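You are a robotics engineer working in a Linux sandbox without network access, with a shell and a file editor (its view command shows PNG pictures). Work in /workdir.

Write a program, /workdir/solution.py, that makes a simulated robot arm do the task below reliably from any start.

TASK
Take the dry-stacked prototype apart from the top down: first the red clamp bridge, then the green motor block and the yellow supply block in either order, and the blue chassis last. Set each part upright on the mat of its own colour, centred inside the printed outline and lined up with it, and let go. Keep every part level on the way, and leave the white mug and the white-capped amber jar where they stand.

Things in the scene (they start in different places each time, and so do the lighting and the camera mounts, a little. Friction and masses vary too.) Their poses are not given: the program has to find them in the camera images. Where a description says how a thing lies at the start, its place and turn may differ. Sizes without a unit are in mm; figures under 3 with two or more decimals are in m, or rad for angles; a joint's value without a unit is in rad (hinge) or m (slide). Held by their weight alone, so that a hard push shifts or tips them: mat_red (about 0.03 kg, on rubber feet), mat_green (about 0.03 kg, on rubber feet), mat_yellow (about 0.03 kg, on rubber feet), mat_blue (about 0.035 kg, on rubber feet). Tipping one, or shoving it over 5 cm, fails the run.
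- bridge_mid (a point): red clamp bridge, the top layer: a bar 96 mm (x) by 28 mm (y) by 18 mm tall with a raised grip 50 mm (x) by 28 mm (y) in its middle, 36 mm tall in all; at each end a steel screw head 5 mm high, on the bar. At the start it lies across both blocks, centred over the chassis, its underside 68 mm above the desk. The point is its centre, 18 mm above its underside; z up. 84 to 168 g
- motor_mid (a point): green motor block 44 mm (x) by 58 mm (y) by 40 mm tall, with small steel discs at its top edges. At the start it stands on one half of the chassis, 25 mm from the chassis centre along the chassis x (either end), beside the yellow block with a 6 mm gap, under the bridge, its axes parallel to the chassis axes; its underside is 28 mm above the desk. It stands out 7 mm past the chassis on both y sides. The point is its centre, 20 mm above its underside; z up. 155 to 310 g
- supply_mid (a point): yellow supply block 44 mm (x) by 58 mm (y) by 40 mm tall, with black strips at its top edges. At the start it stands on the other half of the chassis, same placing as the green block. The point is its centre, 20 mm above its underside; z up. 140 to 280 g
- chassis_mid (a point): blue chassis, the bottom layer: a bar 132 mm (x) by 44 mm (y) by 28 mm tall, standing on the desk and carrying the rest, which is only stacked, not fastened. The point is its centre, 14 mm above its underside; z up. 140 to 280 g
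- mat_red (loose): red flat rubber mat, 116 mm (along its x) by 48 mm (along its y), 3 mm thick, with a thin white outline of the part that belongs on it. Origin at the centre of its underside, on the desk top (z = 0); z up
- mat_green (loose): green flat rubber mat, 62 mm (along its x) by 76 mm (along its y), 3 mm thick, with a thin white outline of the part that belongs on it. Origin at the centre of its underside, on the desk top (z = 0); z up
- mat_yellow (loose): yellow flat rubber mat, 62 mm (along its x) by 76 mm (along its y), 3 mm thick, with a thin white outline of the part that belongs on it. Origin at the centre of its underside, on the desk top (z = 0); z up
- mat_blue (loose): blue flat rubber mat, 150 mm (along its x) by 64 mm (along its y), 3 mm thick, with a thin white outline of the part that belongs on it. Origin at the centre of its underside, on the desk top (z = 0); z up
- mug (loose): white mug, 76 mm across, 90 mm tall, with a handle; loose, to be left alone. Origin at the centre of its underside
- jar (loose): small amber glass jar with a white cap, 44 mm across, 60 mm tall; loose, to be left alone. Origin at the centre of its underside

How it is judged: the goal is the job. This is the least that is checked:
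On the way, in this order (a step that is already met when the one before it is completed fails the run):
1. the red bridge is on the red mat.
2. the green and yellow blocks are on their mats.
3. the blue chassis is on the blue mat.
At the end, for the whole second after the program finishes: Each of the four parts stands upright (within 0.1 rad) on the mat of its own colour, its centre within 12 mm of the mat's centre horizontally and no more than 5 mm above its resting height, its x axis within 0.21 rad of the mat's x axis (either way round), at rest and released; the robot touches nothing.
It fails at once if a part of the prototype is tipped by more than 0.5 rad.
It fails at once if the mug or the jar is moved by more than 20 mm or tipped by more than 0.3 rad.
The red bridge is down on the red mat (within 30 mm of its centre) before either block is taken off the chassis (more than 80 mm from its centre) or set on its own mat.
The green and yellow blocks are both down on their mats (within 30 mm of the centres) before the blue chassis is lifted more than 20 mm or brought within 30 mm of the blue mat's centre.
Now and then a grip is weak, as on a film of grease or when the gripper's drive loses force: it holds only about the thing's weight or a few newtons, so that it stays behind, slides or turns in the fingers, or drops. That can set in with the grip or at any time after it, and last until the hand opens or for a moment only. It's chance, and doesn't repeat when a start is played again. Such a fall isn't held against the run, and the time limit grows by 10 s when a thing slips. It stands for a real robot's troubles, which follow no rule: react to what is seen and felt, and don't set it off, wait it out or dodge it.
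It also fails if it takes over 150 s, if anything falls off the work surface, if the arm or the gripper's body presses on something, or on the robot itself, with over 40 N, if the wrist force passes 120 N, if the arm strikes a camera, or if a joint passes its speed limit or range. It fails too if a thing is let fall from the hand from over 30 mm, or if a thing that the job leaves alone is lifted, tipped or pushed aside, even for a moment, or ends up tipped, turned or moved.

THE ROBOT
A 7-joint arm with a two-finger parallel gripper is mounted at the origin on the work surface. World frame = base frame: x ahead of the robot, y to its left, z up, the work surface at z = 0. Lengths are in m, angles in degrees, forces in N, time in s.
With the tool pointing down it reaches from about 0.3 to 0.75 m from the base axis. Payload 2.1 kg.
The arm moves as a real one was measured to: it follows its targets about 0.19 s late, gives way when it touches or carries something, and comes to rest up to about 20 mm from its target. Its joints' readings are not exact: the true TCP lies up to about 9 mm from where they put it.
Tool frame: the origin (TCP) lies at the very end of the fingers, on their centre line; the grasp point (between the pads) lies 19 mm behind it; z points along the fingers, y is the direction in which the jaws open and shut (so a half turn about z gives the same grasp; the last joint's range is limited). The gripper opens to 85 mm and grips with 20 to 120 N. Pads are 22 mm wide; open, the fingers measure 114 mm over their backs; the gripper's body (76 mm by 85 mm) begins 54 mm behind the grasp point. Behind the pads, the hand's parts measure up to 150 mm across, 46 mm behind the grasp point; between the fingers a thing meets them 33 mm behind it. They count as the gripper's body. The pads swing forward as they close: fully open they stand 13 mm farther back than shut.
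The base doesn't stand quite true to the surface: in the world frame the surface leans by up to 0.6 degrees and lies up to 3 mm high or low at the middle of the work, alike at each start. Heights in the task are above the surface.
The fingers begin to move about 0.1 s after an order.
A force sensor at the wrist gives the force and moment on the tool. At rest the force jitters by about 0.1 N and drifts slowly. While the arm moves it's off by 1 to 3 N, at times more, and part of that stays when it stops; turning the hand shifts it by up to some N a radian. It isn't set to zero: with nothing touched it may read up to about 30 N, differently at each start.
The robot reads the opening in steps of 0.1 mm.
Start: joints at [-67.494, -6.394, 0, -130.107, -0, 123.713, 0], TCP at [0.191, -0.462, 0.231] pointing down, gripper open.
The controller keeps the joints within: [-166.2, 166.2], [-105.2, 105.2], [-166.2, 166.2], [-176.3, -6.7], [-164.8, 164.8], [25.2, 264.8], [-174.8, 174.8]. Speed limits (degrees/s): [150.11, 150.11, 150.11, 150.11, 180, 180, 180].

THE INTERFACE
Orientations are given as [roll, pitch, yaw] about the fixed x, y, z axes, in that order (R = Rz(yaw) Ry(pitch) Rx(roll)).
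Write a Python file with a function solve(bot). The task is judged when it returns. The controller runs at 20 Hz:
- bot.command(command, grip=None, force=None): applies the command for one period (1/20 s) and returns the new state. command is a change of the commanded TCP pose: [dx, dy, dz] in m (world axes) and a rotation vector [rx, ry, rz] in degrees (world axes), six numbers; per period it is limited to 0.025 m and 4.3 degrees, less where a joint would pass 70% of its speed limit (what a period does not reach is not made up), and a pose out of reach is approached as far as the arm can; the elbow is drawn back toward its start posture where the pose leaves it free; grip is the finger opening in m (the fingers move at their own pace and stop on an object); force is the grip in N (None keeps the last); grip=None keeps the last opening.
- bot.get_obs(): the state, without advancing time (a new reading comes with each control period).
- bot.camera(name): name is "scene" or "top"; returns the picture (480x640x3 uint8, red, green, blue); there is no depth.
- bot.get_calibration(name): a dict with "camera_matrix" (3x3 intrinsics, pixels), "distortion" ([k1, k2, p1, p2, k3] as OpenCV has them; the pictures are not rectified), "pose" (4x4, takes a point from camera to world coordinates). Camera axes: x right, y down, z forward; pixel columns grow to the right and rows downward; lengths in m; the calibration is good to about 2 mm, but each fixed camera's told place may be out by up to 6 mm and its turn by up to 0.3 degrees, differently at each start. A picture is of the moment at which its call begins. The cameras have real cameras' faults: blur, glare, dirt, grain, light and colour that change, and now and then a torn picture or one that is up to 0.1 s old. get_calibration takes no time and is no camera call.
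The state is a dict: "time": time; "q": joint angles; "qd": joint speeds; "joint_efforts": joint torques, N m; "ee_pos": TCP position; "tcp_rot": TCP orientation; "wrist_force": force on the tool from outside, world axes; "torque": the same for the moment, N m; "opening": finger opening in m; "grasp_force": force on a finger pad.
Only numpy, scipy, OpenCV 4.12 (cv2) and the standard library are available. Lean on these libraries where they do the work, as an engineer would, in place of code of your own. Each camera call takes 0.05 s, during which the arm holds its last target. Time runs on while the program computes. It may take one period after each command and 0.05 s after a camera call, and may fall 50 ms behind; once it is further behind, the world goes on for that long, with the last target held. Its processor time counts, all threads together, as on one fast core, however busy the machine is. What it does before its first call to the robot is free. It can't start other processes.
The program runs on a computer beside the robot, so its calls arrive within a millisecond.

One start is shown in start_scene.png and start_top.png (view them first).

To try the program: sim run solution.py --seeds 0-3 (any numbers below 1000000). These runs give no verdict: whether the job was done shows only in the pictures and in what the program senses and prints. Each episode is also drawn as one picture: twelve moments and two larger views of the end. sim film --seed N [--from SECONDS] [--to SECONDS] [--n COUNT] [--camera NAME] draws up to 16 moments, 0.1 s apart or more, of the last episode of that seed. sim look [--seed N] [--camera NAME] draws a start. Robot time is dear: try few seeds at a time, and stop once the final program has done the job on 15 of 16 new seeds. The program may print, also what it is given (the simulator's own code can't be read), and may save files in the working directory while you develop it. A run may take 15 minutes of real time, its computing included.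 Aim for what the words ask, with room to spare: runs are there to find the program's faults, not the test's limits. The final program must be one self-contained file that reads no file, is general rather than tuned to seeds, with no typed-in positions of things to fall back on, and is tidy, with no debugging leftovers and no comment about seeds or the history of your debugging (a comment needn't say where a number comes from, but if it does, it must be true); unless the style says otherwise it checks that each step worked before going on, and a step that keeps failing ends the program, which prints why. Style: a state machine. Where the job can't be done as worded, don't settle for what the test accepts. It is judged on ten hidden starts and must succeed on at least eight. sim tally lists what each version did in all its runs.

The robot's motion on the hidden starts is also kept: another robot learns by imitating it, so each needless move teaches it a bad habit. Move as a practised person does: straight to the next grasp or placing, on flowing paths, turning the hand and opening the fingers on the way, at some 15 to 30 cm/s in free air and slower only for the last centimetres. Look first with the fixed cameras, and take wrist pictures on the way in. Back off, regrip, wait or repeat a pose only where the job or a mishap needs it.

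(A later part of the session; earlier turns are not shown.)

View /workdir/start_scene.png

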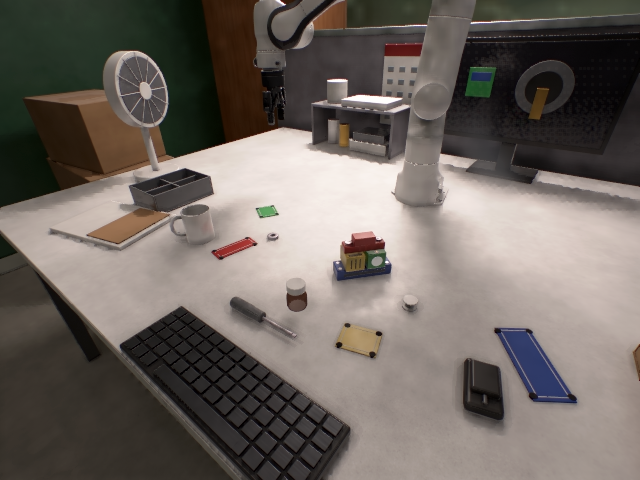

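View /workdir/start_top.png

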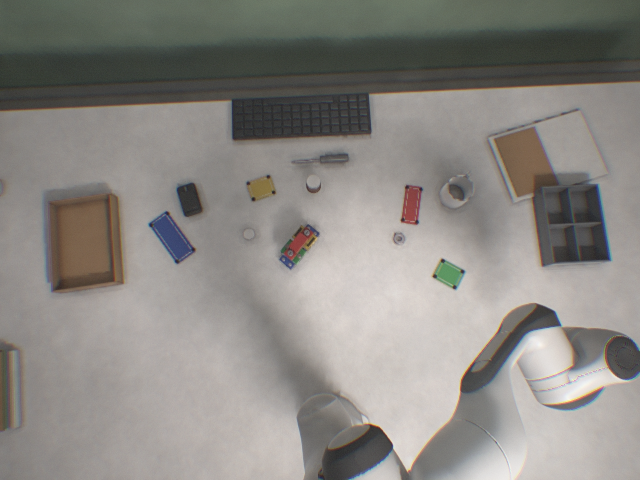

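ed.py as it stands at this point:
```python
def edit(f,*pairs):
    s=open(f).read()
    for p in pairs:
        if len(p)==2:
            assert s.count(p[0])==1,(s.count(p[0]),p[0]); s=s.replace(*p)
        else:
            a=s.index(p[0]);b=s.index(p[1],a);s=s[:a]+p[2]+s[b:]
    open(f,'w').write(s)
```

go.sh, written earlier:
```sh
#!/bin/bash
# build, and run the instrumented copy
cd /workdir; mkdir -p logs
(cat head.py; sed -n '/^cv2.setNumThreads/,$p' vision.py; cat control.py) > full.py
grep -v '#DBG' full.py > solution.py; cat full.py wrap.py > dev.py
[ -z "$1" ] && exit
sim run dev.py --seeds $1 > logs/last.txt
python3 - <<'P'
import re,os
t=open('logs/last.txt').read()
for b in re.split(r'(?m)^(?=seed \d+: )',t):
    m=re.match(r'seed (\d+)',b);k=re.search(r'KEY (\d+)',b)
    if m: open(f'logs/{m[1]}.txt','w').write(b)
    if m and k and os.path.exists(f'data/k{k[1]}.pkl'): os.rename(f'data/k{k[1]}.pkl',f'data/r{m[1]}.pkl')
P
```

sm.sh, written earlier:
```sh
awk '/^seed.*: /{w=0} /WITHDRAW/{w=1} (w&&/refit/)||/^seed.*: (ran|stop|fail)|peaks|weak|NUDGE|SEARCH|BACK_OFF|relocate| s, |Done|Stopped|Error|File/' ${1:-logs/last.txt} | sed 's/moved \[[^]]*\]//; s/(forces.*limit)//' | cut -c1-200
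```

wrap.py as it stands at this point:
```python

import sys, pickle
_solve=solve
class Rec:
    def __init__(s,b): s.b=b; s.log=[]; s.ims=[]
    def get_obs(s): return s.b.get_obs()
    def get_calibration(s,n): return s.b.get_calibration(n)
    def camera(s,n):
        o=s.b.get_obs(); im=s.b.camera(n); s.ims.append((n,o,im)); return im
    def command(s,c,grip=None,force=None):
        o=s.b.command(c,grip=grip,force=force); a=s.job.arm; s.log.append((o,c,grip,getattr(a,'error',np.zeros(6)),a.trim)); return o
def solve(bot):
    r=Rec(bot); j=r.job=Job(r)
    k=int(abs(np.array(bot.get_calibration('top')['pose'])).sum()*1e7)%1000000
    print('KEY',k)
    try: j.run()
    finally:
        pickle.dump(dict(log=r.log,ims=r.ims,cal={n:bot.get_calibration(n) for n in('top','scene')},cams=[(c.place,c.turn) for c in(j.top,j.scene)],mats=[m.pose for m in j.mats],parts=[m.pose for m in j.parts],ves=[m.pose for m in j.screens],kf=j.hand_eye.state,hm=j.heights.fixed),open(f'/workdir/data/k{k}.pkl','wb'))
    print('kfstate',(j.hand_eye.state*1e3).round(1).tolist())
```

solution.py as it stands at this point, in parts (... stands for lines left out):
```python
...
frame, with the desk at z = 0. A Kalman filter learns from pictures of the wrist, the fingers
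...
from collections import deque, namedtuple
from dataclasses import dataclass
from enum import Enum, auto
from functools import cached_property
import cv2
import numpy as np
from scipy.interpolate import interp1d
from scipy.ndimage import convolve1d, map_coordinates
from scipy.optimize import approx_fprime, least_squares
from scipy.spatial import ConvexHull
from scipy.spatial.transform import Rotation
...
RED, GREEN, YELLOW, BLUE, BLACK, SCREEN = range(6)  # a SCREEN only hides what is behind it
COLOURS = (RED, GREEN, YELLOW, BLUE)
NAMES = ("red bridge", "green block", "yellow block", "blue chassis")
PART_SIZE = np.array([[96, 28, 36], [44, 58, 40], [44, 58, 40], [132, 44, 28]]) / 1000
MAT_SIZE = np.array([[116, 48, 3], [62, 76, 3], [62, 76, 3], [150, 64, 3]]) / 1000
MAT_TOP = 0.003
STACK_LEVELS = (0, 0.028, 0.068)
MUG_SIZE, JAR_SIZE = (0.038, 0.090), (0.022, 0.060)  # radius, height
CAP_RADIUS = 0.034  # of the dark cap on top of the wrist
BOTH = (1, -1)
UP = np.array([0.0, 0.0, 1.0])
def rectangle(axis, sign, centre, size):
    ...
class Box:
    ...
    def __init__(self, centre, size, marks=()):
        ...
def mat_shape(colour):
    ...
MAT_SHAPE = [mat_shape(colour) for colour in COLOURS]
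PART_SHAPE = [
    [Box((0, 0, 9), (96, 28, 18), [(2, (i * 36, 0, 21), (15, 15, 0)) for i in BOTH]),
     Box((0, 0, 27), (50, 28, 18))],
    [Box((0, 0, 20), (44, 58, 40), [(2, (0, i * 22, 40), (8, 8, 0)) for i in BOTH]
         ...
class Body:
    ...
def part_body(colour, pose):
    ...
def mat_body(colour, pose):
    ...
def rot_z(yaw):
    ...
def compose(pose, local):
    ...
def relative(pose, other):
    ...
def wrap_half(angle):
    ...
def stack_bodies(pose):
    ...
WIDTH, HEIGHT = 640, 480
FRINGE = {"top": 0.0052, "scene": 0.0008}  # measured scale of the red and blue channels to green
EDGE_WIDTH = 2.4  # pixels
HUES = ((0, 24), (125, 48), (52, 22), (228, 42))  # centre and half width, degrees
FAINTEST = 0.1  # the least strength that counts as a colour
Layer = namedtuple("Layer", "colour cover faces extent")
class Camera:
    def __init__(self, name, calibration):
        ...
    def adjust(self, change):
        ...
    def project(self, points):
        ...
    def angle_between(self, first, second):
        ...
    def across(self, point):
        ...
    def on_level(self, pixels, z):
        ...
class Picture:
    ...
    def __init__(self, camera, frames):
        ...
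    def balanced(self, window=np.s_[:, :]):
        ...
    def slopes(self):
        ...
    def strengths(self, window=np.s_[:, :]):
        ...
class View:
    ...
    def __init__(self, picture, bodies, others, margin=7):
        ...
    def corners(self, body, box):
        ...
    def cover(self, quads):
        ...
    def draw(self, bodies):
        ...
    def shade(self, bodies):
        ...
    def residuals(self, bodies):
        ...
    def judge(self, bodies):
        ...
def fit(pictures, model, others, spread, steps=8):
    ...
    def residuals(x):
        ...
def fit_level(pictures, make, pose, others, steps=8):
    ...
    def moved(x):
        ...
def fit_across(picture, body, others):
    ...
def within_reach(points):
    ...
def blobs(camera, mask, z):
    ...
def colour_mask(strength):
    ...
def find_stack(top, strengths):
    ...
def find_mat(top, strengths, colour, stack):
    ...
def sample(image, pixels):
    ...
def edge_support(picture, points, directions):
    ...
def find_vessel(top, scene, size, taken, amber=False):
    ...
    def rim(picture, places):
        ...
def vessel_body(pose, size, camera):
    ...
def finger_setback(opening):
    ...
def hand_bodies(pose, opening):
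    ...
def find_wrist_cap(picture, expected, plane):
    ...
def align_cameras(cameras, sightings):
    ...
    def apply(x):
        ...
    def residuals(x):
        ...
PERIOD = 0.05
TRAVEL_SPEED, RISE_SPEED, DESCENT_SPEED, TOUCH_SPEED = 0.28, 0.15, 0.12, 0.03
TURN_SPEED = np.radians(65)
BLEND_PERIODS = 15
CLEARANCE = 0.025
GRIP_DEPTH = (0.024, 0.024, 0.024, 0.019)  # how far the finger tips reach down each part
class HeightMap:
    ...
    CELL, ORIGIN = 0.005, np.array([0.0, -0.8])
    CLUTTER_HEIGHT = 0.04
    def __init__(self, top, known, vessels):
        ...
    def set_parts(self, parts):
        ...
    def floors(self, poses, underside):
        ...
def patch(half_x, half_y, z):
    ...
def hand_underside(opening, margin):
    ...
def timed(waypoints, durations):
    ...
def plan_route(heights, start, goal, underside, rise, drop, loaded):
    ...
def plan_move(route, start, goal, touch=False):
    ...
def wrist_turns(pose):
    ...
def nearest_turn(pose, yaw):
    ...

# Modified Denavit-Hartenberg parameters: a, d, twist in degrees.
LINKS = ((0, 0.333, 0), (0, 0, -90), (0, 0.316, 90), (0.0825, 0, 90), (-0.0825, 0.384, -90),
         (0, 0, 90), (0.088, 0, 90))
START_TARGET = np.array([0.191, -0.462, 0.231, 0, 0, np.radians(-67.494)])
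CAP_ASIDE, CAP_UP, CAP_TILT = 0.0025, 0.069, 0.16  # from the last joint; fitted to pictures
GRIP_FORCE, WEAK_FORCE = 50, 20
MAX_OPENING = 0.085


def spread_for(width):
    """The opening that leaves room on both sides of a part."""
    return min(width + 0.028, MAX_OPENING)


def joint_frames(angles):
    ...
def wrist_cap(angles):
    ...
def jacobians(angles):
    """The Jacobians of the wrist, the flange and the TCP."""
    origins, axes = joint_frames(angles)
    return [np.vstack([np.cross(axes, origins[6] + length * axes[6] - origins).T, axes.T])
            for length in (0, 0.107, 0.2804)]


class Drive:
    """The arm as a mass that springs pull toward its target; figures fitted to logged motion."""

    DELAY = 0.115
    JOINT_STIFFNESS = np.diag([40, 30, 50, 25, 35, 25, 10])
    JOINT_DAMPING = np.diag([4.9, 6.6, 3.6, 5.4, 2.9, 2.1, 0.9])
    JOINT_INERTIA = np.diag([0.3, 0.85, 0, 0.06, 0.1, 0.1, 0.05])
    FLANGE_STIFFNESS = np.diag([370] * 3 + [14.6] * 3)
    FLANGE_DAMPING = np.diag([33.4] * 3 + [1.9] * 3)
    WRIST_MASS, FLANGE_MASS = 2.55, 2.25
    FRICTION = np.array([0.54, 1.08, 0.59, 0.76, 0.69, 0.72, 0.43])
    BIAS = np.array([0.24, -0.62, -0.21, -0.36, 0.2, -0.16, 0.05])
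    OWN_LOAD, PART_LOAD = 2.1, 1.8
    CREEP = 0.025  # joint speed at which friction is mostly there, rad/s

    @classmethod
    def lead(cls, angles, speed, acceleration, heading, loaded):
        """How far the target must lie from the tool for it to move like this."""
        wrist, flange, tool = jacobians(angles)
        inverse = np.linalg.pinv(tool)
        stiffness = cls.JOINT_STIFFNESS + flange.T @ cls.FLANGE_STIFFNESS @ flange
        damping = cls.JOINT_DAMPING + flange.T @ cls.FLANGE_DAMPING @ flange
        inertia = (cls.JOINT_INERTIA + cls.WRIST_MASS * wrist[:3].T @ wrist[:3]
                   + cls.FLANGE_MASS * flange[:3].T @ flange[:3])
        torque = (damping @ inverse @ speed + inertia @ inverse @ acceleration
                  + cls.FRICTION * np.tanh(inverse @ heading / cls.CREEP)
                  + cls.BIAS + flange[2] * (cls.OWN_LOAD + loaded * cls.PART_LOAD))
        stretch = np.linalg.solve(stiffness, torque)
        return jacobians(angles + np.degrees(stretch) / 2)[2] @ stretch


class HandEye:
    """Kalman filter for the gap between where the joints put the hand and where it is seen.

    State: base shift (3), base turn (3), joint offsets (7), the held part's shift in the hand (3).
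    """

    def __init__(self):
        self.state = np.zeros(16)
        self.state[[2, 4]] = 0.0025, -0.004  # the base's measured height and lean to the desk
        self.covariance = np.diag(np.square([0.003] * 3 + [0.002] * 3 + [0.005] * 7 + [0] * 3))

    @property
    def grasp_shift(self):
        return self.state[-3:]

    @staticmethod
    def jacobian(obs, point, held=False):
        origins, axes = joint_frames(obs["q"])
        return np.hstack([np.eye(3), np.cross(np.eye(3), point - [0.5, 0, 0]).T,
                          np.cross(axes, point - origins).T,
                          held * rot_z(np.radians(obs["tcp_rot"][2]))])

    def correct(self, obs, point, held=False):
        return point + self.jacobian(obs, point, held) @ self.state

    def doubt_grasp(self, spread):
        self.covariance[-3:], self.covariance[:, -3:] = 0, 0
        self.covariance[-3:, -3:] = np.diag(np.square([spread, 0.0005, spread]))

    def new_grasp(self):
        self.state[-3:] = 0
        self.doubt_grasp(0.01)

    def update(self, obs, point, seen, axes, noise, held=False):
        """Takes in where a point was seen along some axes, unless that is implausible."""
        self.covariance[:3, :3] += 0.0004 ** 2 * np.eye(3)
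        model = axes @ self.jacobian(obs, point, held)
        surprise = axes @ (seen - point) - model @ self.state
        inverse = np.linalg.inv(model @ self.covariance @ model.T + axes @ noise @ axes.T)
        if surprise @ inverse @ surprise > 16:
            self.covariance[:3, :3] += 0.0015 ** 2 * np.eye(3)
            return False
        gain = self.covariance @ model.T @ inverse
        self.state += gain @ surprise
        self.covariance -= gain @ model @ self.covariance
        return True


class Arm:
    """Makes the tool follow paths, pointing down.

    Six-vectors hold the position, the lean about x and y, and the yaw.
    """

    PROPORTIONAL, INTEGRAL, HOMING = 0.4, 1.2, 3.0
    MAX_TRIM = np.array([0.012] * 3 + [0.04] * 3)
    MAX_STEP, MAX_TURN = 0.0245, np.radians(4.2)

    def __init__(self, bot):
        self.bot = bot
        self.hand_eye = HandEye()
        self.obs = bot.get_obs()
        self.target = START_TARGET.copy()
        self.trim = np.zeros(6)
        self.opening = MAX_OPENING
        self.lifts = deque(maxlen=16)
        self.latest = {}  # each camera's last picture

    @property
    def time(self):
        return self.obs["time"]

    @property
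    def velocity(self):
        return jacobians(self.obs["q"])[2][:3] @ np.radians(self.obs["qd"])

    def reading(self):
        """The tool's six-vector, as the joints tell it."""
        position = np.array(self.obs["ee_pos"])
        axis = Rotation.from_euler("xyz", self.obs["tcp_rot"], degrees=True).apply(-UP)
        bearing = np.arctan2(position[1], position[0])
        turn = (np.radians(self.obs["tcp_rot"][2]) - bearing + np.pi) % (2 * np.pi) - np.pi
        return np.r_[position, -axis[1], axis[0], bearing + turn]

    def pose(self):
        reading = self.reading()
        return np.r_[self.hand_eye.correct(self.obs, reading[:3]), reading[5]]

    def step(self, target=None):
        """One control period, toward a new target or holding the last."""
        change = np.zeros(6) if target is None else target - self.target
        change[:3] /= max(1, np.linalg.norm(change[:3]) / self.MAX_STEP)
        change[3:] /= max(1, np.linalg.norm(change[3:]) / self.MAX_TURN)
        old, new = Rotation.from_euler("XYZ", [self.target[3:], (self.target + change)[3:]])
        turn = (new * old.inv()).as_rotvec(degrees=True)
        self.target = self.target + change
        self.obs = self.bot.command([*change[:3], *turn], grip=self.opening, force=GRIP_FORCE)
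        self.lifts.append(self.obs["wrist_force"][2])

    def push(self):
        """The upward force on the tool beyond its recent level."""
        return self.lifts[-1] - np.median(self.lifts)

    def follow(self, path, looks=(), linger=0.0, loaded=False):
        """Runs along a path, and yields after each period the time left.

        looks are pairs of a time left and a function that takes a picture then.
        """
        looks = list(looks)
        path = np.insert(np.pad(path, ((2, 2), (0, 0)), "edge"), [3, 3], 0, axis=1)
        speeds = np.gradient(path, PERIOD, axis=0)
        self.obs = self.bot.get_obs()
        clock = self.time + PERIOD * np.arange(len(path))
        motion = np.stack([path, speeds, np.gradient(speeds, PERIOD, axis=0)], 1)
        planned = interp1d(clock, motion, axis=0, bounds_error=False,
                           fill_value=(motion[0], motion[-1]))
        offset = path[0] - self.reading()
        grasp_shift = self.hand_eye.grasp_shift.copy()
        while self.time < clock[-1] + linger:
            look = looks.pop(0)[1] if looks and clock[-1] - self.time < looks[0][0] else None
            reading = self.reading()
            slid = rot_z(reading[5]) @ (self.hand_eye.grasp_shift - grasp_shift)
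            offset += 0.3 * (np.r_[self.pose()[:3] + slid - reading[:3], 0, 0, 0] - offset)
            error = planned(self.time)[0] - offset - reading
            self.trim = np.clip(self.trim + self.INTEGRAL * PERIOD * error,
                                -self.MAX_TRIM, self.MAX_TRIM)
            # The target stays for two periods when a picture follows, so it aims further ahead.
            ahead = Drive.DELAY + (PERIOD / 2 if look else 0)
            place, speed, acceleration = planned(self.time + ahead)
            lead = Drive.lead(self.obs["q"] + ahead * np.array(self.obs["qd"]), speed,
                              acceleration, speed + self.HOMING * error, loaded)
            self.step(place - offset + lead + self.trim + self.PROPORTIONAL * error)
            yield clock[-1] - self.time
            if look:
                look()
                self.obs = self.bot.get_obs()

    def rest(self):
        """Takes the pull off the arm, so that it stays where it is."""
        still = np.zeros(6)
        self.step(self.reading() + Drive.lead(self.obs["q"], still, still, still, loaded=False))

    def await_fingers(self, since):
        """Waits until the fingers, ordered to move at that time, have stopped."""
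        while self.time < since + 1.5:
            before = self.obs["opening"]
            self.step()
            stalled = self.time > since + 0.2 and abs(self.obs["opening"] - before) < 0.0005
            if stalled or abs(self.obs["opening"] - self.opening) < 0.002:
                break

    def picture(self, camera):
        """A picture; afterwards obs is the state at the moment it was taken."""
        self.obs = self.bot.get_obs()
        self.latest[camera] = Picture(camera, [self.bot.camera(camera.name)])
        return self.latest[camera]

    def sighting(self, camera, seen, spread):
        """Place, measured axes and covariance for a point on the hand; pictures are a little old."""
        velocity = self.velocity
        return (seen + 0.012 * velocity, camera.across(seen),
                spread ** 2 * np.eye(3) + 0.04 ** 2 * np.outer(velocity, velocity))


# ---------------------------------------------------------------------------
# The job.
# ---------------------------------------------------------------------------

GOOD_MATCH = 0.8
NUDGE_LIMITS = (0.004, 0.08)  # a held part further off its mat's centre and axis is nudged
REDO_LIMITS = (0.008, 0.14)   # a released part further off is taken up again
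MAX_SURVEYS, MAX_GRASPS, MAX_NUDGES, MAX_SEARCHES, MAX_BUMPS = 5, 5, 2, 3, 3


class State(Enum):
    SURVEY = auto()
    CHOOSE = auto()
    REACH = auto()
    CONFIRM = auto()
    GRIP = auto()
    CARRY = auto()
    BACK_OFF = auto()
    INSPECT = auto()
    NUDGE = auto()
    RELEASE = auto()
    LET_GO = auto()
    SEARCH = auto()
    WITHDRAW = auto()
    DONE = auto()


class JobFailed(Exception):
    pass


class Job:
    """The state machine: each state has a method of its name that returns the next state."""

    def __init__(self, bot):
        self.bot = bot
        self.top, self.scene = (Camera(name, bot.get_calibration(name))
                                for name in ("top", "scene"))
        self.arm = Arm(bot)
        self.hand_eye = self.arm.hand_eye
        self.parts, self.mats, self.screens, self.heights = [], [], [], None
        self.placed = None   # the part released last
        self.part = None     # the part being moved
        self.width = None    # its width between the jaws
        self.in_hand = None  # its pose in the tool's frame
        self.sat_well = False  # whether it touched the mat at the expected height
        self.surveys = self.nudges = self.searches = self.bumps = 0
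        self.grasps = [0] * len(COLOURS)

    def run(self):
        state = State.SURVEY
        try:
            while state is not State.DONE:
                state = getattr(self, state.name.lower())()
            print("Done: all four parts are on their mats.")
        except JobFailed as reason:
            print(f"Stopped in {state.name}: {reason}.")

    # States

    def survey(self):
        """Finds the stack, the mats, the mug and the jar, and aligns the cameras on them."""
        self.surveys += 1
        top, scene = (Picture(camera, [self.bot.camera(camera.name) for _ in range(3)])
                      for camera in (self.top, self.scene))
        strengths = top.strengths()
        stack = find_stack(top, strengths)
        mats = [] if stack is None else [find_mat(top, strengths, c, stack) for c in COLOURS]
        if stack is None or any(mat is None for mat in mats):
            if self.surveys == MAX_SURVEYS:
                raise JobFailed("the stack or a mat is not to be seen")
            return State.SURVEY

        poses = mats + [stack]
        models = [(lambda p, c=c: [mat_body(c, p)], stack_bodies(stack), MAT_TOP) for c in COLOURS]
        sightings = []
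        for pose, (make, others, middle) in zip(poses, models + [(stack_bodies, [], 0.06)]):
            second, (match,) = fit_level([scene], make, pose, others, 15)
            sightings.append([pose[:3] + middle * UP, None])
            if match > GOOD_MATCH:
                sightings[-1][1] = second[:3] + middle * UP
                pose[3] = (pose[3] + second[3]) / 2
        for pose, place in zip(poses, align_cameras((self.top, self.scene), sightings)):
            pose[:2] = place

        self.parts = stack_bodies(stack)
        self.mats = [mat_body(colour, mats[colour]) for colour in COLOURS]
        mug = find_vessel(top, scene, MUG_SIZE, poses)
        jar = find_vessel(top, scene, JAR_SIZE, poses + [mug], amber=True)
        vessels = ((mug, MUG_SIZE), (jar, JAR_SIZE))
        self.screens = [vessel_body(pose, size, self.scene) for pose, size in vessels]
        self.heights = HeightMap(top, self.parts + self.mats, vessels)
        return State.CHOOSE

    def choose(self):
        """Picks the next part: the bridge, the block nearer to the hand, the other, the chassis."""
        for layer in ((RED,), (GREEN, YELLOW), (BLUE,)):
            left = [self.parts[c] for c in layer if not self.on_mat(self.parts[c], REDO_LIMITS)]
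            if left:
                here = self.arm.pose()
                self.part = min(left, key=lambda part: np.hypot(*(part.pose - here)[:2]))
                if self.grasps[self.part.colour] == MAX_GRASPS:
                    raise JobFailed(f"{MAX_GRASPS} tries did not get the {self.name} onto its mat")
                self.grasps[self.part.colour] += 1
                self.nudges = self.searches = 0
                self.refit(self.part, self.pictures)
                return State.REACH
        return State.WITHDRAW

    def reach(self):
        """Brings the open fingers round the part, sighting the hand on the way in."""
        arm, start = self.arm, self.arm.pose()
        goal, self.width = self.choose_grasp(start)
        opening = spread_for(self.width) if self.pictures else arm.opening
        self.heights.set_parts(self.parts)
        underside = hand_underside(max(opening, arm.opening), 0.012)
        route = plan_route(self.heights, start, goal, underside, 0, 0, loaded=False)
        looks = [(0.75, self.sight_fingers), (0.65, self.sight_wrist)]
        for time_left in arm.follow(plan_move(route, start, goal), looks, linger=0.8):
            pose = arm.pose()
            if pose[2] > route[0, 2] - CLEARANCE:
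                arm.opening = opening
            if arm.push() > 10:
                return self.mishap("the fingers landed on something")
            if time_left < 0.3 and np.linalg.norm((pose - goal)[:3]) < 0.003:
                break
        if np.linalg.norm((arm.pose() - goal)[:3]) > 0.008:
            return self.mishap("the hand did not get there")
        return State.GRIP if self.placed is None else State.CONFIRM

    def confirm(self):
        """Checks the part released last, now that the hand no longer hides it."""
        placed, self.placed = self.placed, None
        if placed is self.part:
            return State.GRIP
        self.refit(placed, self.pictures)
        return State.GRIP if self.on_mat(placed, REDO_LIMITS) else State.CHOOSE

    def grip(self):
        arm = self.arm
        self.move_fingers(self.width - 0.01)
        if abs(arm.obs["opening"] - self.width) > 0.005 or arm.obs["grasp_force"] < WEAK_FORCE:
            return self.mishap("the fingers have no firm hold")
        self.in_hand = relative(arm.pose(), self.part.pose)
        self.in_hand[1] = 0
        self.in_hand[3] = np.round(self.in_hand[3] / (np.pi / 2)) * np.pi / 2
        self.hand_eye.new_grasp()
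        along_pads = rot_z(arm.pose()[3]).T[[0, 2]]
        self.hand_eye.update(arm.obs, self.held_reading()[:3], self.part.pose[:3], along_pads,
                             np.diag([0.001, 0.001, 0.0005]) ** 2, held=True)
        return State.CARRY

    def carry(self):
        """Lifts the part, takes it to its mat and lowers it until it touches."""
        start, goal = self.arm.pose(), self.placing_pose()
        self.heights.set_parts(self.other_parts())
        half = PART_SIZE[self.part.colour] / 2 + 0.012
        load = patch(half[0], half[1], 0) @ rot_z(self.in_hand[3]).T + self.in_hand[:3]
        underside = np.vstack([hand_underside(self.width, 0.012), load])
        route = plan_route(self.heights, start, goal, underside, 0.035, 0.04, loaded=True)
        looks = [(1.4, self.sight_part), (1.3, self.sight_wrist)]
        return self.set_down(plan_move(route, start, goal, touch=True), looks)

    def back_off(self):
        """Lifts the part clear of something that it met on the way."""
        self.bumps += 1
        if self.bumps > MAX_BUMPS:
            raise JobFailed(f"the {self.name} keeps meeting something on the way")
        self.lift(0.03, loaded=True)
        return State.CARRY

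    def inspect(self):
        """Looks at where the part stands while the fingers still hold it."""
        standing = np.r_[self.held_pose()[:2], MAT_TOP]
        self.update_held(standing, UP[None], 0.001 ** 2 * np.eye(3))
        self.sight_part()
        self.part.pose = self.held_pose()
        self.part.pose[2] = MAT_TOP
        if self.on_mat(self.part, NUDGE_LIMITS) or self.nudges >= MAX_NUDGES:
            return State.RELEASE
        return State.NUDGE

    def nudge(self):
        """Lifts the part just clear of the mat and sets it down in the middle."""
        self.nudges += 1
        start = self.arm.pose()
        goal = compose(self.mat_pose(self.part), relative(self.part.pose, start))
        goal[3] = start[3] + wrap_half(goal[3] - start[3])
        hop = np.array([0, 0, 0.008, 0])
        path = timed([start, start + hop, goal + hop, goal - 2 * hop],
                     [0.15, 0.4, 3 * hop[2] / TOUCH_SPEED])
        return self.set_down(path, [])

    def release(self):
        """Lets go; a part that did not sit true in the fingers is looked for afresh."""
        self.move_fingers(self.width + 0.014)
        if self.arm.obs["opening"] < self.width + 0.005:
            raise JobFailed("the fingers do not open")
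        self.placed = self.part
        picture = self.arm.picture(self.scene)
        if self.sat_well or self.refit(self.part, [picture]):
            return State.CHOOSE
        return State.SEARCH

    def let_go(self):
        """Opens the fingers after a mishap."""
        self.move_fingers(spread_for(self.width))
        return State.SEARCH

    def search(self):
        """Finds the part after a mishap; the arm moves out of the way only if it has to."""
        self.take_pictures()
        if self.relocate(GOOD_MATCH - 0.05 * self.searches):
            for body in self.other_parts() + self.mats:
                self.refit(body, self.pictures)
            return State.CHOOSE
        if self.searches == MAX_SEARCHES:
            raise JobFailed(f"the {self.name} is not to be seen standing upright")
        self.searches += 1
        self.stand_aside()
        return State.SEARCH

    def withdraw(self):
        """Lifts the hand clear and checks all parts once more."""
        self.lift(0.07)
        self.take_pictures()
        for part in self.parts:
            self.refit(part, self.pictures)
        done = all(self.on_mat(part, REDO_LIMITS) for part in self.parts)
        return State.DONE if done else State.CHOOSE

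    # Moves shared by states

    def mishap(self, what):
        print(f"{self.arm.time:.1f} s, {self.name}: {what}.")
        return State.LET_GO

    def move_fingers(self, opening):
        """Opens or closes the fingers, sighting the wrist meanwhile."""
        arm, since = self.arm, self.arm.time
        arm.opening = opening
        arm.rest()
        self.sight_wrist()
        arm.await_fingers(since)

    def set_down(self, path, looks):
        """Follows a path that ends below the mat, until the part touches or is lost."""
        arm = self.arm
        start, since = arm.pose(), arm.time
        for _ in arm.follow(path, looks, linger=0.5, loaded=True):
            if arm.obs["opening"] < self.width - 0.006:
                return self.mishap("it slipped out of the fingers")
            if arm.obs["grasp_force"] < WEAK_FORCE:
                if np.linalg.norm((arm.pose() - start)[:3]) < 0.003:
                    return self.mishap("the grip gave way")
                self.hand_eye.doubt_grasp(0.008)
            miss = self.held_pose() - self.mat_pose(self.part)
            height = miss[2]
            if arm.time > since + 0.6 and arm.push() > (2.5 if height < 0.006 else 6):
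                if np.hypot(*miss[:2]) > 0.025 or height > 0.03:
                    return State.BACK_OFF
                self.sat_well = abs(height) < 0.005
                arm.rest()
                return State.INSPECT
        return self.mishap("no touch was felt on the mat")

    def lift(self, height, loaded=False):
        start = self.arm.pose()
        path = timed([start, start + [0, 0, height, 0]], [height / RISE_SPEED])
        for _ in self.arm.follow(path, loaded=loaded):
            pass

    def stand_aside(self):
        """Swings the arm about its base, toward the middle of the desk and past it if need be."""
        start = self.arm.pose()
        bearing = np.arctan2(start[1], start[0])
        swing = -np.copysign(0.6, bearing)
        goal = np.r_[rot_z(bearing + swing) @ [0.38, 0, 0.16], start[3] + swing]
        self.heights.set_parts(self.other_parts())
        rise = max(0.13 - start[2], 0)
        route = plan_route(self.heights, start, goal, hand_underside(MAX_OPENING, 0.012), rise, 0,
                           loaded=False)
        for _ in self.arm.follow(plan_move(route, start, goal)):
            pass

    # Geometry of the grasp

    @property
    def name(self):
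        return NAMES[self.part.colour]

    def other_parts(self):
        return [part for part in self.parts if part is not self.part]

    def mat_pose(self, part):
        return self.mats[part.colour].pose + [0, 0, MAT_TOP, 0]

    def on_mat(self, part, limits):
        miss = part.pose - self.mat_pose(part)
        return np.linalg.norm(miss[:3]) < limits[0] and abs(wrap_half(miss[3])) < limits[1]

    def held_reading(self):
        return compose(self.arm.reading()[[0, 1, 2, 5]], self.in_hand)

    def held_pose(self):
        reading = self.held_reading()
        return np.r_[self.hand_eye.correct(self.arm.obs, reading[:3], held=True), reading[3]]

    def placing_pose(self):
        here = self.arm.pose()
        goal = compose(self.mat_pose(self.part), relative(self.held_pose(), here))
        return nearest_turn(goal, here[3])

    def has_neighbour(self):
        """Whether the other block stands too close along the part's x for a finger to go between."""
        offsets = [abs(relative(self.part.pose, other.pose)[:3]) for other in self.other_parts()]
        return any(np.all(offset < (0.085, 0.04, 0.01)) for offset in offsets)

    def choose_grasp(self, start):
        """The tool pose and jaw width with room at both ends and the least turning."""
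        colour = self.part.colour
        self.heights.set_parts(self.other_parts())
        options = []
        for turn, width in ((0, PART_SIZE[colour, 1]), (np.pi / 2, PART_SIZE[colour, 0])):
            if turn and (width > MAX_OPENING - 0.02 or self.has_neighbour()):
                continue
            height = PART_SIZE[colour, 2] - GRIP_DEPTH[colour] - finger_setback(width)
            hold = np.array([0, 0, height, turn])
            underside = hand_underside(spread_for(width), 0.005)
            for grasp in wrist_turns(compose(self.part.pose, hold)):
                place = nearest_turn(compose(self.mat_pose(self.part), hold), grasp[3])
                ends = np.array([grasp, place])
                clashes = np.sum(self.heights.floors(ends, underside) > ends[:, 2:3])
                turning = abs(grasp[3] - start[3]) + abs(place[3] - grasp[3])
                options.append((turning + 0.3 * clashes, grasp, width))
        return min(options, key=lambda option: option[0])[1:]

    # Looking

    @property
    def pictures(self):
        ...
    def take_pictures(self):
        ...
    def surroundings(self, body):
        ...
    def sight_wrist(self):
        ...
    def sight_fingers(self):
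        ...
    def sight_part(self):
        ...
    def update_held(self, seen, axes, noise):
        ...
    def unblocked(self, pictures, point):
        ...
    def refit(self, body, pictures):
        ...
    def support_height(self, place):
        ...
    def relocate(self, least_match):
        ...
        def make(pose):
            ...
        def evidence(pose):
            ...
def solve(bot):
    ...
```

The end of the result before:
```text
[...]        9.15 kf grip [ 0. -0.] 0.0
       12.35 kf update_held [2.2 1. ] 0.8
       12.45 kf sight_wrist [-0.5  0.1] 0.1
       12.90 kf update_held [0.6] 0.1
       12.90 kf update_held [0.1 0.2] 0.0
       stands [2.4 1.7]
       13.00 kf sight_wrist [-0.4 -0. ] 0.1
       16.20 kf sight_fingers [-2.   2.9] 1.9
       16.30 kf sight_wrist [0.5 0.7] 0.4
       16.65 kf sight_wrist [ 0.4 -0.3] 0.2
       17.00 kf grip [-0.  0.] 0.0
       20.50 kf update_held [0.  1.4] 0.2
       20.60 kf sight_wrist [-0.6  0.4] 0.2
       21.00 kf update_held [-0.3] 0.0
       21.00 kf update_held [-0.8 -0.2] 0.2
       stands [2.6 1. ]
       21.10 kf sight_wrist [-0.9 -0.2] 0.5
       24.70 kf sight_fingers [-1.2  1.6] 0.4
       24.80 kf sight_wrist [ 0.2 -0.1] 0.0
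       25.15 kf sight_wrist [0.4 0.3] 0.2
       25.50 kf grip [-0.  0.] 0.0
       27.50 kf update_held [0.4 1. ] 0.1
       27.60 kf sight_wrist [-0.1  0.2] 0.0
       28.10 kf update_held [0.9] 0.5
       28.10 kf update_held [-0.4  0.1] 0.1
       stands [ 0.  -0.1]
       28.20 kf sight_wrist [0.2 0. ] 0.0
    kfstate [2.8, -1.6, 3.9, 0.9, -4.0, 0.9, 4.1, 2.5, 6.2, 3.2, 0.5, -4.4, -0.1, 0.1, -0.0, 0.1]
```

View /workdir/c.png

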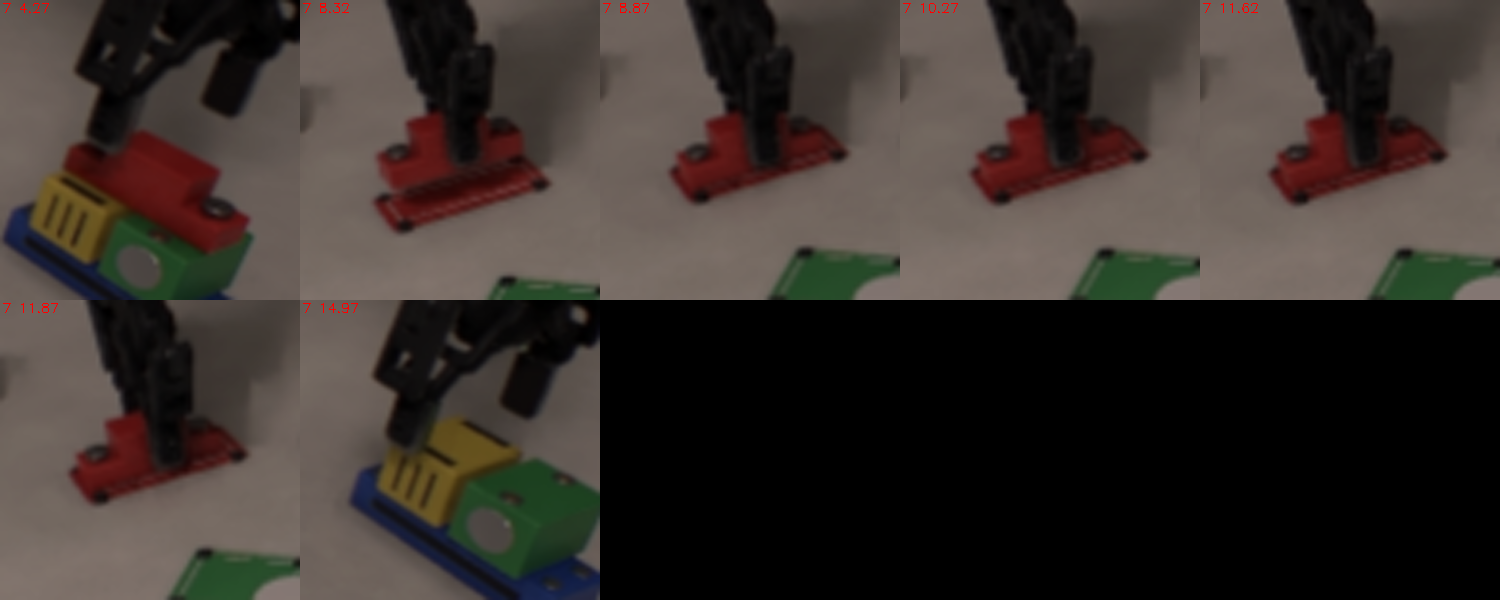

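```bash
cd /workdir; cat > tr.py <<'E'
import pickle,sys,numpy as np
np.set_printoptions(precision=1,suppress=True,linewidth=200)
for a in sys.argv[1:]:
  n,t0,t1=a.split(':');L=pickle.load(open(f'data/r{n}.pkl','rb'))['log'];print(a)
  for o,c,*_ in L:
    if float(t0)<o['time']<float(t1): print('%.2f'%o['time'],o['ee_pos']*1e3,o['tcp_rot'],'%.1f %.1f'%(o['opening']*1e3,o['grasp_force']),o['wrist_force']-L[0][0]['wrist_force'],np.array(c)*[1e3,1e3,1e3,1,1,1])
E
python3 tr.py 7:4.5:5.7 7:11.5:12.7 7:28.6:29.2
```

```text
7:4.5:5.7
4.52 [376.9 395.3  83.8] [-180.     0.1   59.9] 85.0 0.0 [-0.9 -0.1 -0.3] [ 0.9 -0.   0.1  0.   0.   0. ]
4.57 [377.1 395.2  81.4] [-179.9    0.1   59.9] 85.0 0.0 [-0.7  0.1 -0.1] [ 0.5 -0.3  0.3  0.   0.1  0.2]
4.62 [377.5 395.   79.9] [-179.9    0.1   59.9] 85.0 0.0 [-0.6  0.1 -0.6] [-0.4 -1.   1.3 -0.   0.2  0.2]
4.67 [378.1 394.4  79.1] [180.    0.2  59.8] 85.0 0.0 [-0.5 -0.1 -0.5] [-1.3 -1.6  2.1 -0.1  0.2  0.2]
4.72 [378.7 393.6  78.7] [179.9   0.2  59.7] 85.0 0.0 [-0.2 -0.   0.3] [-1.9 -1.6 -2.1 -0.3  0.5 -0.3]
4.82 [379.3 392.5  78. ] [179.8   0.3  59.7] 79.5 0.0 [-0.7 -0.2  0.2] [0. 0. 0. 0. 0. 0.]
4.87 [379.5 392.2  77.8] [179.7   0.4  59.7] 72.7 0.0 [-0.5  0.   0.2] [0. 0. 0. 0. 0. 0.]
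4.92 [379.5 391.9  77.5] [179.7   0.4  59.6] 65.8 0.0 [-0.5 -0.4  0.2] [0. 0. 0. 0. 0. 0.]
4.97 [379.4 391.8  77.1] [179.7   0.4  59.6] 58.6 0.0 [-0.4 -0.3  0.2] [0. 0. 0. 0. 0. 0.]
5.02 [379.3 391.6  76.8] [179.7   0.5  59.5] 51.2 0.0 [-0.4 -0.1  0.4] [0. 0. 0. 0. 0. 0.]
5.07 [379.1 391.5  76.4] [179.7   0.6  59.4] 43.5 0.0 [-0.6 -0.2  0. ] [0. 0. 0. 0. 0. 0.]
5.12 [378.8 391.5  75.9] [179.7   0.6  59.3] 35.6 0.0 [-0.4  0.   0.3] [0. 0. 0. 0. 0. 0.]
5.17 [378.6 391.4  75.6] [179.6   0.7  59.3] 27.7 9.8 [-3.5 -0.6 11.7] [0. 0. 0. 0. 0. 0.]
5.22 [379.1 391.8  76.6] [179.6   0.6  59.2] 27.3 50.3 [-0.5 -0.3 -0.6] [0. 0. 0. 0. 0. 0.]
5.27 [379.1 391.9  76.8] [179.6   0.6  59.2] 27.3 50.3 [-0.4 -0.2 -0.8] [ 1.5 -1.6  3.5  0.2 -0.3 -0.2]
5.32 [378.9 391.8  76.4] [179.6   0.6  59.2] 27.3 50.3 [-0.9 -0.3 -1.7] [-1.1 -1.3  3.   0.3  0.1  0.2]
5.37 [378.8 391.7  76.2] [179.6   0.7  59.1] 27.3 50.3 [-0.9 -0.4 -1.9] [-1.2 -1.8  3.8 -0.1  0.2  0.1]
5.42 [378.8 391.6  76.5] [179.8   0.6  59.2] 27.3 50.3 [-0.6 -0.1 -1.9] [-1.1 -1.8  4.1 -0.2  0.2  0. ]
5.47 [379.2 391.8  77.6] [180.    0.5  59.2] 27.3 50.3 [-0.4  0.1 -2. ] [-0.2 -1.6  3.9 -0.  -0.  -0.1]
5.52 [380.1 392.1  79.5] [-179.9    0.3   59.3] 27.3 50.3 [-0.5  0.3 -1.4] [ 0.1 -2.3  3.7 -0.  -0.1 -0.2]
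5.57 [381.3 392.1  82.2] [-179.8    0.1   59.3] 27.3 50.4 [-0.3  0.4 -2. ] [ 0.4 -3.6  3.3 -0.1 -0.  -0.4]
5.62 [382.5 391.5  85.5] [-179.8   -0.1   59.2] 27.3 50.4 [-0.3  0.1 -1.7] [ 1.  -4.8  2.8 -0.1  0.  -0.6]
5.67 [383.4 390.   89.1] [-179.9   -0.2   59. ] 27.3 50.4 [-0.1 -0.  -1.8] [ 2.  -6.2  2.2 -0.1  0.1 -0.8]
7:11.5:12.7
11.52 [ 539.  -235.1   12.7] [180.    0.1 -21.3] 27.3 50.5 [-0.2 -0.2 -1.4] [ 0.5  0.5 -1.5  0.2 -0.1  0.1]
11.57 [ 539.  -235.1   10.9] [180.    0.1 -21.4] 27.3 51.6 [-0.1 -0.4  4.3] [ 0.3  0.2 -1.4  0.1 -0.   0.1]
11.62 [ 539.4 -235.2   10.8] [-180.     0.   -21.4] 27.3 51.4 [-1.2 -0.2  6. ] [-5.7  2.5  9.4  0.3  0.9  0.5]
11.72 [ 539.7 -235.2   11.1] [-179.9   -0.   -21.3] 27.3 50.9 [-0.7 -0.3  2.2] [ 0.3 -0.2 -0.1 -0.  -0.1 -0. ]
11.82 [ 539.7 -235.    11.1] [-179.9   -0.   -21.2] 33.2 0.0 [-0.4 -0.1 -0.1] [0. 0. 0. 0. 0. 0.]
11.87 [ 539.9 -234.7   11.1] [-179.9   -0.   -21.2] 40.5 0.0 [-0.4 -0.1  0.2] [0. 0. 0. 0. 0. 0.]
11.97 [ 540.1 -234.2   11. ] [-179.8   -0.   -21.2] 42.0 0.0 [-0.1  0.  -0.4] [-2.7  0.7  1.5  0.   0.3 -0.3]
12.02 [ 540.1 -234.1   11. ] [-179.8   -0.   -21.1] 42.0 0.0 [-0.  0.  0.] [-1.9  0.5  3.5 -0.   0.3 -0.1]
12.07 [ 540.1 -234.1   11. ] [-179.8   -0.   -21.1] 42.0 0.0 [-0.2 -0.3 -0.2] [-1.8  0.5  3.9 -0.   0.2 -0.1]
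12.12 [ 540.1 -234.3   11.1] [-179.9   -0.   -21.1] 42.0 0.0 [-0.1 -0.1 -0.2] [-1.2  0.5  4.  -0.   0.1 -0.1]
12.17 [ 540.1 -234.5   11.7] [-180.    -0.   -21.1] 42.0 0.0 [-0.  -0.1 -0.5] [-1.3  1.   4.3 -0.  -0.   0. ]
12.22 [ 540.  -234.6   12.9] [179.9   0.  -21.2] 42.0 0.0 [ 0.4 -0.  -0.5] [-1.6  1.8  4.7  0.1 -0.   0.3]
12.27 [ 539.8 -234.7   15. ] [179.9   0.1 -21.2] 42.0 0.0 [ 0.2 -0.1 -0.7] [-1.6  2.8  4.8  0.1 -0.   0.6]
12.32 [ 539.6 -234.5   18. ] [179.9   0.1 -21.1] 42.0 0.0 [ 0.  -0.3 -0.7] [-1.7  4.1  4.6  0.1 -0.   0.8]
12.37 [ 539.3 -233.8   21.8] [179.8   0.1 -21. ] 42.0 0.0 [-0.2 -0.3 -0.5] [-2.2  5.6  4.2  0.   0.   0.9]
12.42 [ 538.7 -232.3   26.3] [179.8   0.1 -20.8] 42.0 0.0 [ 0.2 -0.8 -0.4] [-2.9  6.9  3.6  0.   0.   1. ]
12.47 [ 537.9 -229.6   31.1] [179.8   0.1 -20.4] 42.0 0.0 [-0.4 -0.9 -0.2] [-3.4  8.   2.9 -0.   0.   1.1]
12.52 [ 536.8 -225.5   35.9] [179.9   0.1 -19.9] 42.0 0.1 [-0.1 -1.4 -0.2] [-2.6  8.6  1.8 -0.2 -0.4  1.3]
12.57 [ 535.1 -220.1   40.5] [179.9   0.1 -19.3] 47.9 0.0 [ 0.  -1.2 -0. ] [-0.6  8.9  0.6 -0.5 -1.   1.5]
12.62 [ 533.  -213.2   44.5] [179.9   0.1 -18.5] 55.2 0.0 [ 0.6 -0.9 -0.2] [-3.9 11.   1.3 -0.1 -0.1  1.7]
12.67 [ 529.9 -204.9   47.8] [179.9   0.1 -17.5] 62.5 0.0 [-0.2 -0.4 -0.3] [-4.  11.7  1.1 -0.1 -0.   1.8]
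7:28.6:29.2
28.62 [380.  391.2   6.8] [179.7   0.1  59.4] 42.9 54.4 [-0.4  0.3 -2. ] [-1.4 -1.3  3.9 -0.   0.3  0.3]
28.67 [379.8 391.2   6.7] [179.8   0.1  59.4] 42.9 54.4 [-0.6 -0.1 -2. ] [-1.3 -1.3  4.  -0.   0.2  0.2]
28.72 [379.5 391.6   6.9] [179.9   0.1  59.4] 42.9 54.4 [-0.7 -0.2 -2.5] [-1.  -1.4  3.9  0.   0.1  0. ]
28.77 [379.4 392.3   7.8] [-179.9   -0.    59.6] 42.9 54.1 [-0.7 -0.2 -2.5] [-1.1 -2.2  4.1 -0.  -0.1 -0.1]
28.82 [379.7 392.8   9.5] [-179.8   -0.1   59.7] 42.9 54.1 [-0.4  0.1 -2.5] [-1.2 -3.1  4.3 -0.1 -0.1 -0.4]
28.87 [380.1 392.8  12. ] [-179.7   -0.2   59.7] 43.7 14.9 [-0.6  0.2 -2.1] [-1.5 -3.9  4.3 -0.1 -0.1 -0.9]
28.92 [380.7 392.2  15.3] [-179.7   -0.2   59.5] 42.7 58.2 [ 0.   0.3 -2.5] [-2.1 -5.3  3.9 -0.1 -0.1 -1.3]
28.97 [381.  390.7  19.1] [-179.7   -0.1   59.2] 42.7 58.2 [-0.4  0.  -1.8] [-2.3 -7.   3.4 -0.1 -0.1 -1.1]
29.02 [381.  388.2  23.1] [-179.8   -0.1   58.8] 42.7 58.2 [-0.1  0.5 -2. ] [-2.3 -8.5  2.8  0.  -0.  -1.1]
29.07 [380.4 384.6  27.2] [-179.9   -0.1   58.3] 42.7 58.2 [ 0.2  0.8 -1.4] [-0.3 -7.7  1.3  0.8 -0.6 -1.4]
29.12 [379.3 379.7  31.2] [-179.9   -0.1   57.6] 42.7 58.2 [-0.2  1.7 -1.2] [-1.3 -9.6  1.1  0.5 -0.3 -1.6]
29.17 [377.6 373.   34.8] [-180.    -0.    56.8] 42.7 58.2 [-0.   1.2 -1.7] [ -2.5 -11.8   1.    0.1   0.   -1.8]
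```

```bash
cd /workdir; python3 - <<'E'
from ed import edit
edit('control.py',
("hand_underside(max(opening, arm.opening), 0.012)","np.vstack([hand_underside(width, 0.012) for width in (opening, arm.opening)])"),
("self.move_fingers(self.width + 0.014)","self.move_fingers(self.width + 0.018, self.arm.pose())"),
("self.move_fingers(self.width - 0.01)","self.move_fingers(self.width - 0.01, self.grasp)"),
("self.move_fingers(spread_for(self.width))","self.move_fingers(spread_for(self.width), self.arm.pose())"),
("goal, self.width = self.choose_grasp(start)","self.grasp, self.width = self.choose_grasp(start)\n        goal = self.grasp"),
("        self.width = None ","        self.grasp = None    # the tool pose at which it is taken\n        self.width = None "),
("underside, 0.035, 0.04,","underside, 0.04, 0.04,"),
("    def await_fingers","    def picture",""),
("    def move_fingers","    def set_down",'''    def move_fingers(self, opening, pose):
        """Holds a pose until the fingers have opened or closed, and sights the wrist meanwhile."""
        arm, since, before = self.arm, self.arm.time, self.arm.obs["opening"]
        arm.opening = opening
        for _ in arm.follow([pose], [(np.inf, self.sight_wrist)], linger=1.5):
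            now = arm.obs["opening"]
            if abs(now - opening) < 0.002 or (arm.time > since + 0.3 and abs(now - before) < 0.0005):
                break
            before = now

'''),
("np.pad(path, ((2, 2), (0, 0))","np.pad(path, ((0, 2), (0, 0))"),
("        offset = path[0] - self.reading()\n","        self.planned = planned\n        offset = path[0] - self.reading()\n"),
("        self.trim = np.zeros(6)\n","        self.trim = np.zeros(6)\n        self.planned = None  # the current path's place, speed and acceleration by time\n"),
("    def rest(self)",'''    def move(self, path, loaded=False):
        for _ in self.follow(path, loaded=loaded):
            pass

    def brake(self, duration=0.45):
        """Slows to a stop along the current path."""
        times = np.arange(0, duration, PERIOD)
        self.move(self.planned(self.time + times - times ** 2 / (2 * duration))[:, 0, POSE_PART])

    def rest(self)'''),
("[[0, 1, 2, 5]]","[POSE_PART]"),("MAX_OPENING = 0.085\n","MAX_OPENING = 0.085\nPOSE_PART = [0, 1, 2, 5]  # the entries of a six-vector that make a pose\n"),
('                return self.mishap("it slipped','                arm.brake()\n                return self.mishap("it slipped'),
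("        path = timed([start, start + [0, 0, height","    def stand_aside","        self.arm.move(timed([start, start + [0, 0, height, 0]], [height / RISE_SPEED]), loaded)\n\n"),
("        for _ in self.arm.follow(plan_move(route, start, goal)):\n            pass\n","        self.arm.move(plan_move(route, start, goal))\n"),
("    def placing_pose","    def has_neigh",'''    def placing_pose(self):
        """The tool pose that puts the held part on its mat, whichever way round is nearer."""
        here = self.arm.pose()
        mat, held = self.mat_pose(self.part), relative(here, self.held_pose())
        goal = nearest_turn(mat - [0, 0, 0, held[3]], here[3])
        return compose(goal, np.r_[-held[:3], 0])

'''),
("        start = self.arm.pose()\n        goal = compose(self.mat_pose","        hop =","        start, goal = self.arm.pose(), self.placing_pose()\n"),
)
edit('wrap.py',("        o=s.b.command(","""        inj=s.inj.get(s.job.part.colour) if s.job.part else None
        if inj and s.t0 is not None and s.b.get_obs()['time']>s.t0+inj:
            s.hold=5; del s.inj[s.job.part.colour]; print('   INJECT s, drop')
        if s.hold>0: s.hold-=1; grip=s.job.width+.004
        o=s.b.command("""),
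("    try: j.run()","""    r.inj=dict(INJ);r.t0=None;r.hold=0;c0=j.carry
    def carry():
        r.t0=bot.get_obs()['time']; x=c0(); r.t0=None; return x
    j.carry=carry
    try: j.run()"""))
edit('go.sh',('[ -z "$1" ]','echo "INJ={$2}" >> dev.py\n[ -z "$1" ]'))
E
./go.sh 12-15; sh sm.sh; grep 'grip 0' logs/last.txt
```

```bash
cd /workdir; ./go.sh 16-17 '0:0.3,1:1.3,2:0.35,3:1.1'; sh sm.sh; grep picture logs/last.txt
```

```text
seed 12: ran (25.52 s, 0.38 s of it while the program computed)
  peaks : {'wrist_N': 9.66, 'joint_speed': 0.36}
       refit 0 [0.94 0.88]  vs mat [-0.5 -2.6] -0.007
       refit 1 [0.96 0.95]  vs mat [-0.3  0.5] -0.005
       refit 2 [0.98 0.96]  vs mat [-0.5 -2.6] -0.01
       refit 3 [0.97]  vs mat [-1.8  1.7] -0.011
    Done: all four parts are on their mats.
seed 13: ran (28.25 s, 0.35 s of it while the program computed)
  peaks : {'wrist_N': 10.12, 'joint_speed': 0.39}
       refit 0 [0.98 0.88]  vs mat [-1.4  0.3] -0.014
       refit 1 [0.96 0.83]  vs mat [-2.3  1.6] 0.003
       refit 2 [0.97 0.93]  vs mat [-0.3  0.2] 0.005
       refit 3 [0.98]  vs mat [-0.4 -0.5] 0.018
    Done: all four parts are on their mats.
seed 14: ran (32.79 s, 0.34 s of it while the program computed)
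  peaks : {'wrist_N': 9.53, 'joint_speed': 0.51}
       refit 0 [0.96 0.91]  vs mat [-2.1  1.9] 0.008
       refit 1 [0.96 0.95]  vs mat [ 0.  -0.6] -0.001
       refit 2 [0.96 0.96]  vs mat [ 0.4 -3.4] 0.008
       refit 3 [0.97]  vs mat [0.8 1.7] -0.002
    Done: all four parts are on their mats.
seed 15: ran (31.51 s, 0.36 s of it while the program computed)
  peaks : {'wrist_N': 9.76, 'joint_speed': 0.33}
       refit 0 [0.96 0.87]  vs mat [-2.2 -1.4] -0.007
       refit 2 [0.98 0.96]  vs mat [-2.  -2.6] -0.013
       refit 3 [0.97]  vs mat [0.7 1.8] 0.006
    Done: all four parts are on their mats.
       grip 0.027144 49.79981413576752 [-9.0000e-01  1.0000e-01 -1.2500e+01  3.1414e+03]
       grip 0.057188 55.41807174682617 [-1.0000e-01  9.0000e-01 -1.1600e+01  3.1403e+03]
       grip 0.057072 55.26123046875 [-2.0000e-01 -2.0000e-01 -1.2100e+01  3.1417e+03]
       grip 0.04292 53.003548979759216 [ 5.0000e-01 -5.0000e-01 -7.8000e+00  3.1413e+03]
       grip 0.027144 50.141860407893546 [-1.0000e+00  4.0000e-01 -1.2600e+01  6.2849e+03]
       grip 0.057188 54.801501631736755 [ 5.0000e-01  2.0000e-01 -1.2200e+01  6.2836e+03]
       grip 0.057188 55.00154435634613 [-9.0000e-01 -5.0000e-01 -1.2100e+01  6.2866e+03]
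       grip 0.043036 53.099936842918396 [-5.0000e-01 -7.0000e-01 -7.9000e+00  6.2841e+03]
       grip 0.02726 49.29914653301239 [-3.0000e-01 -1.4000e+00 -1.1700e+01  6.2825e+03]
       grip 0.057188 55.57851433753967 [-9.0000e-01 -6.0000e-01 -1.2300e+01  6.2835e+03]
       grip 0.043268 53.106366991996765 [-3.0000e-01  1.1000e+00 -1.4900e+01  4.7124e+03]
       grip 0.043036 54.08398389816284 [ 1.0000e+00  1.0000e-01 -7.8000e+00  3.1445e+03]
       grip 0.02726 49.492911994457245 [ -0.8   1.5 -11.4   1.9]
       grip 0.057188 55.5229926109314 [  0.2   1.  -11.9   4.5]
       grip 0.057188 56.410614252090454 [ -0.2   1.  -12.4  -0.8]
       grip 0.043036 54.291805028915405 [ 0.4  0.4 -7.9  3.9]
```

```text
seed 16: ran (50.18 s, 1.77 s of it while the program computed)
  peaks : {'wrist_N': 10.24, 'joint_speed': 0.41}
       INJECT s, drop
       weak 5.69 0.0
       weak 5.74 0.0
       weak 5.79 0.0
       weak 5.84 0.0
       weak 5.89 0.0
       weak 5.94 0.0
    6.5 s, red bridge: it slipped out of the fingers.
    6.89 SEARCH
       relocate [ 679.   53.    0. 4903.] [0.66 0.  ] 187.85934
       relocate [ 679.   52.    0. 4371.] [0.68 0.  ] 191.61983
       relocate [ 415.  367.   68. 2847.] [0.93] 323.3612
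       INJECT s, drop
       weak 18.78 0.0
       weak 18.83 0.0
       weak 18.88 0.0
       weak 18.93 0.0
       weak 18.98 0.0
       weak 19.03 0.0
    19.6 s, yellow block: it slipped out of the fingers.
    19.98 SEARCH
       relocate [ 454.  583.    0. 3259.] [0.28 0.  ] 192.14243
       relocate [ 450.  578.    0. 3753.] [0.28 0.  ] 189.654
       relocate [ 453.  582.    0. 5219.] [0.34 0.  ] 199.66153
    22.75 SEARCH
       relocate [ 434.  361.   28. 4286.] [0.74 0.7 ] 491.5742
       relocate [ 433.  362.   28. 5900.] [0.91 0.96] 586.6617
       relocate [ 433.  362.   28. 2763.] [0.91 0.96] 586.6537
       INJECT s, drop
       weak 32.21 0.0
       weak 32.26 0.0
       weak 32.31 0.0
       weak 32.36 0.0
       weak 32.41 0.0
       weak 32.46 0.0
    33.0 s, green block: it slipped out of the fingers.
    33.41 SEARCH
       relocate [ 489.  146.    0. 4433.] [0.74] 218.8776
       relocate [ 490.  151.    0. 3387.] [0.96] 268.18784
       relocate [ 490.  151.    0. 3371.] [0.96] 268.3541
       INJECT s, drop
       weak 41.4 0.0
       weak 41.45 0.0
       weak 41.5 0.0
       weak 41.55 0.0
       weak 41.6 0.0
       weak 41.65 0.0
    42.2 s, blue chassis: it slipped out of the fingers.
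    42.60 SEARCH
       relocate [ 397.  158.    0. 3238.] [0.94] 328.31375
       relocate [ 396.  158.    0. 3234.] [0.94] 328.30313
       relocate [ 397.  158.    0. 3241.] [0.94] 328.4713
       refit 0 [0.98 0.9 ]  vs mat [-4.1 -4.5] -0.004
       refit 1 [0.94 0.92]  vs mat [-0.  -0.1] 0.011
       refit 2 [0.97 0.93]  vs mat [-1.1 -1.5] -0.007
       refit 3 [0.95]  vs mat [ 3.7 -0.1] -0.008
    Done: all four parts are on their mats.
seed 17: ran (14.13 s, 1.43 s of it while the program computed)
  peaks : {'wrist_N': 2.13, 'joint_speed': 0.3}
       INJECT s, drop
       weak 5.11 0.0
       weak 5.16 0.0
       weak 5.21 0.0
       weak 5.26 0.0
       weak 5.31 0.0
       weak 5.36 0.0
    5.9 s, red bridge: it slipped out of the fingers.
    6.31 SEARCH
       relocate [ 560.  159.   68. 5850.] [0.97] 397.67514
       relocate [ 514.  152.   28. 5805.] [0.59] 173.87408
       relocate [ 560.  159.   68. 5849.] [0.97] 397.6846
    8.55 SEARCH
       relocate [ 559.  159.   68. 5844.] [0.97 0.96] 593.5322
       relocate [ 559.  159.   68. 8987.] [0.97 0.96] 593.6483
       relocate [ 559.  159.   68. 5846.] [0.97 0.96] 593.74115
    10.52 SEARCH
       relocate [ 559.  159.   68. 8985.] [0.97 0.96] 578.0491
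       relocate [ 393.   80.    0. 6928.] [0] 63.604805
       relocate [ 559.  159.   68. 5844.] [0.97 0.96] 577.94885
    12.44 SEARCH
       relocate [ 559.  159.   68. 8987.] [0.97 0.96] 592.74817
       relocate [ 559.  159.   68. 5846.] [0.97 0.96] 592.7452
       relocate [ 559.  159.   68. 5846.] [0.97 0.96] 592.7642
    Stopped in SEARCH: the red bridge is not to be seen standing upright.
seed 16 drawn, picture: /workdir/pics/film_35_16.png
seed 17 drawn, picture: /workdir/pics/film_35_17.png
```

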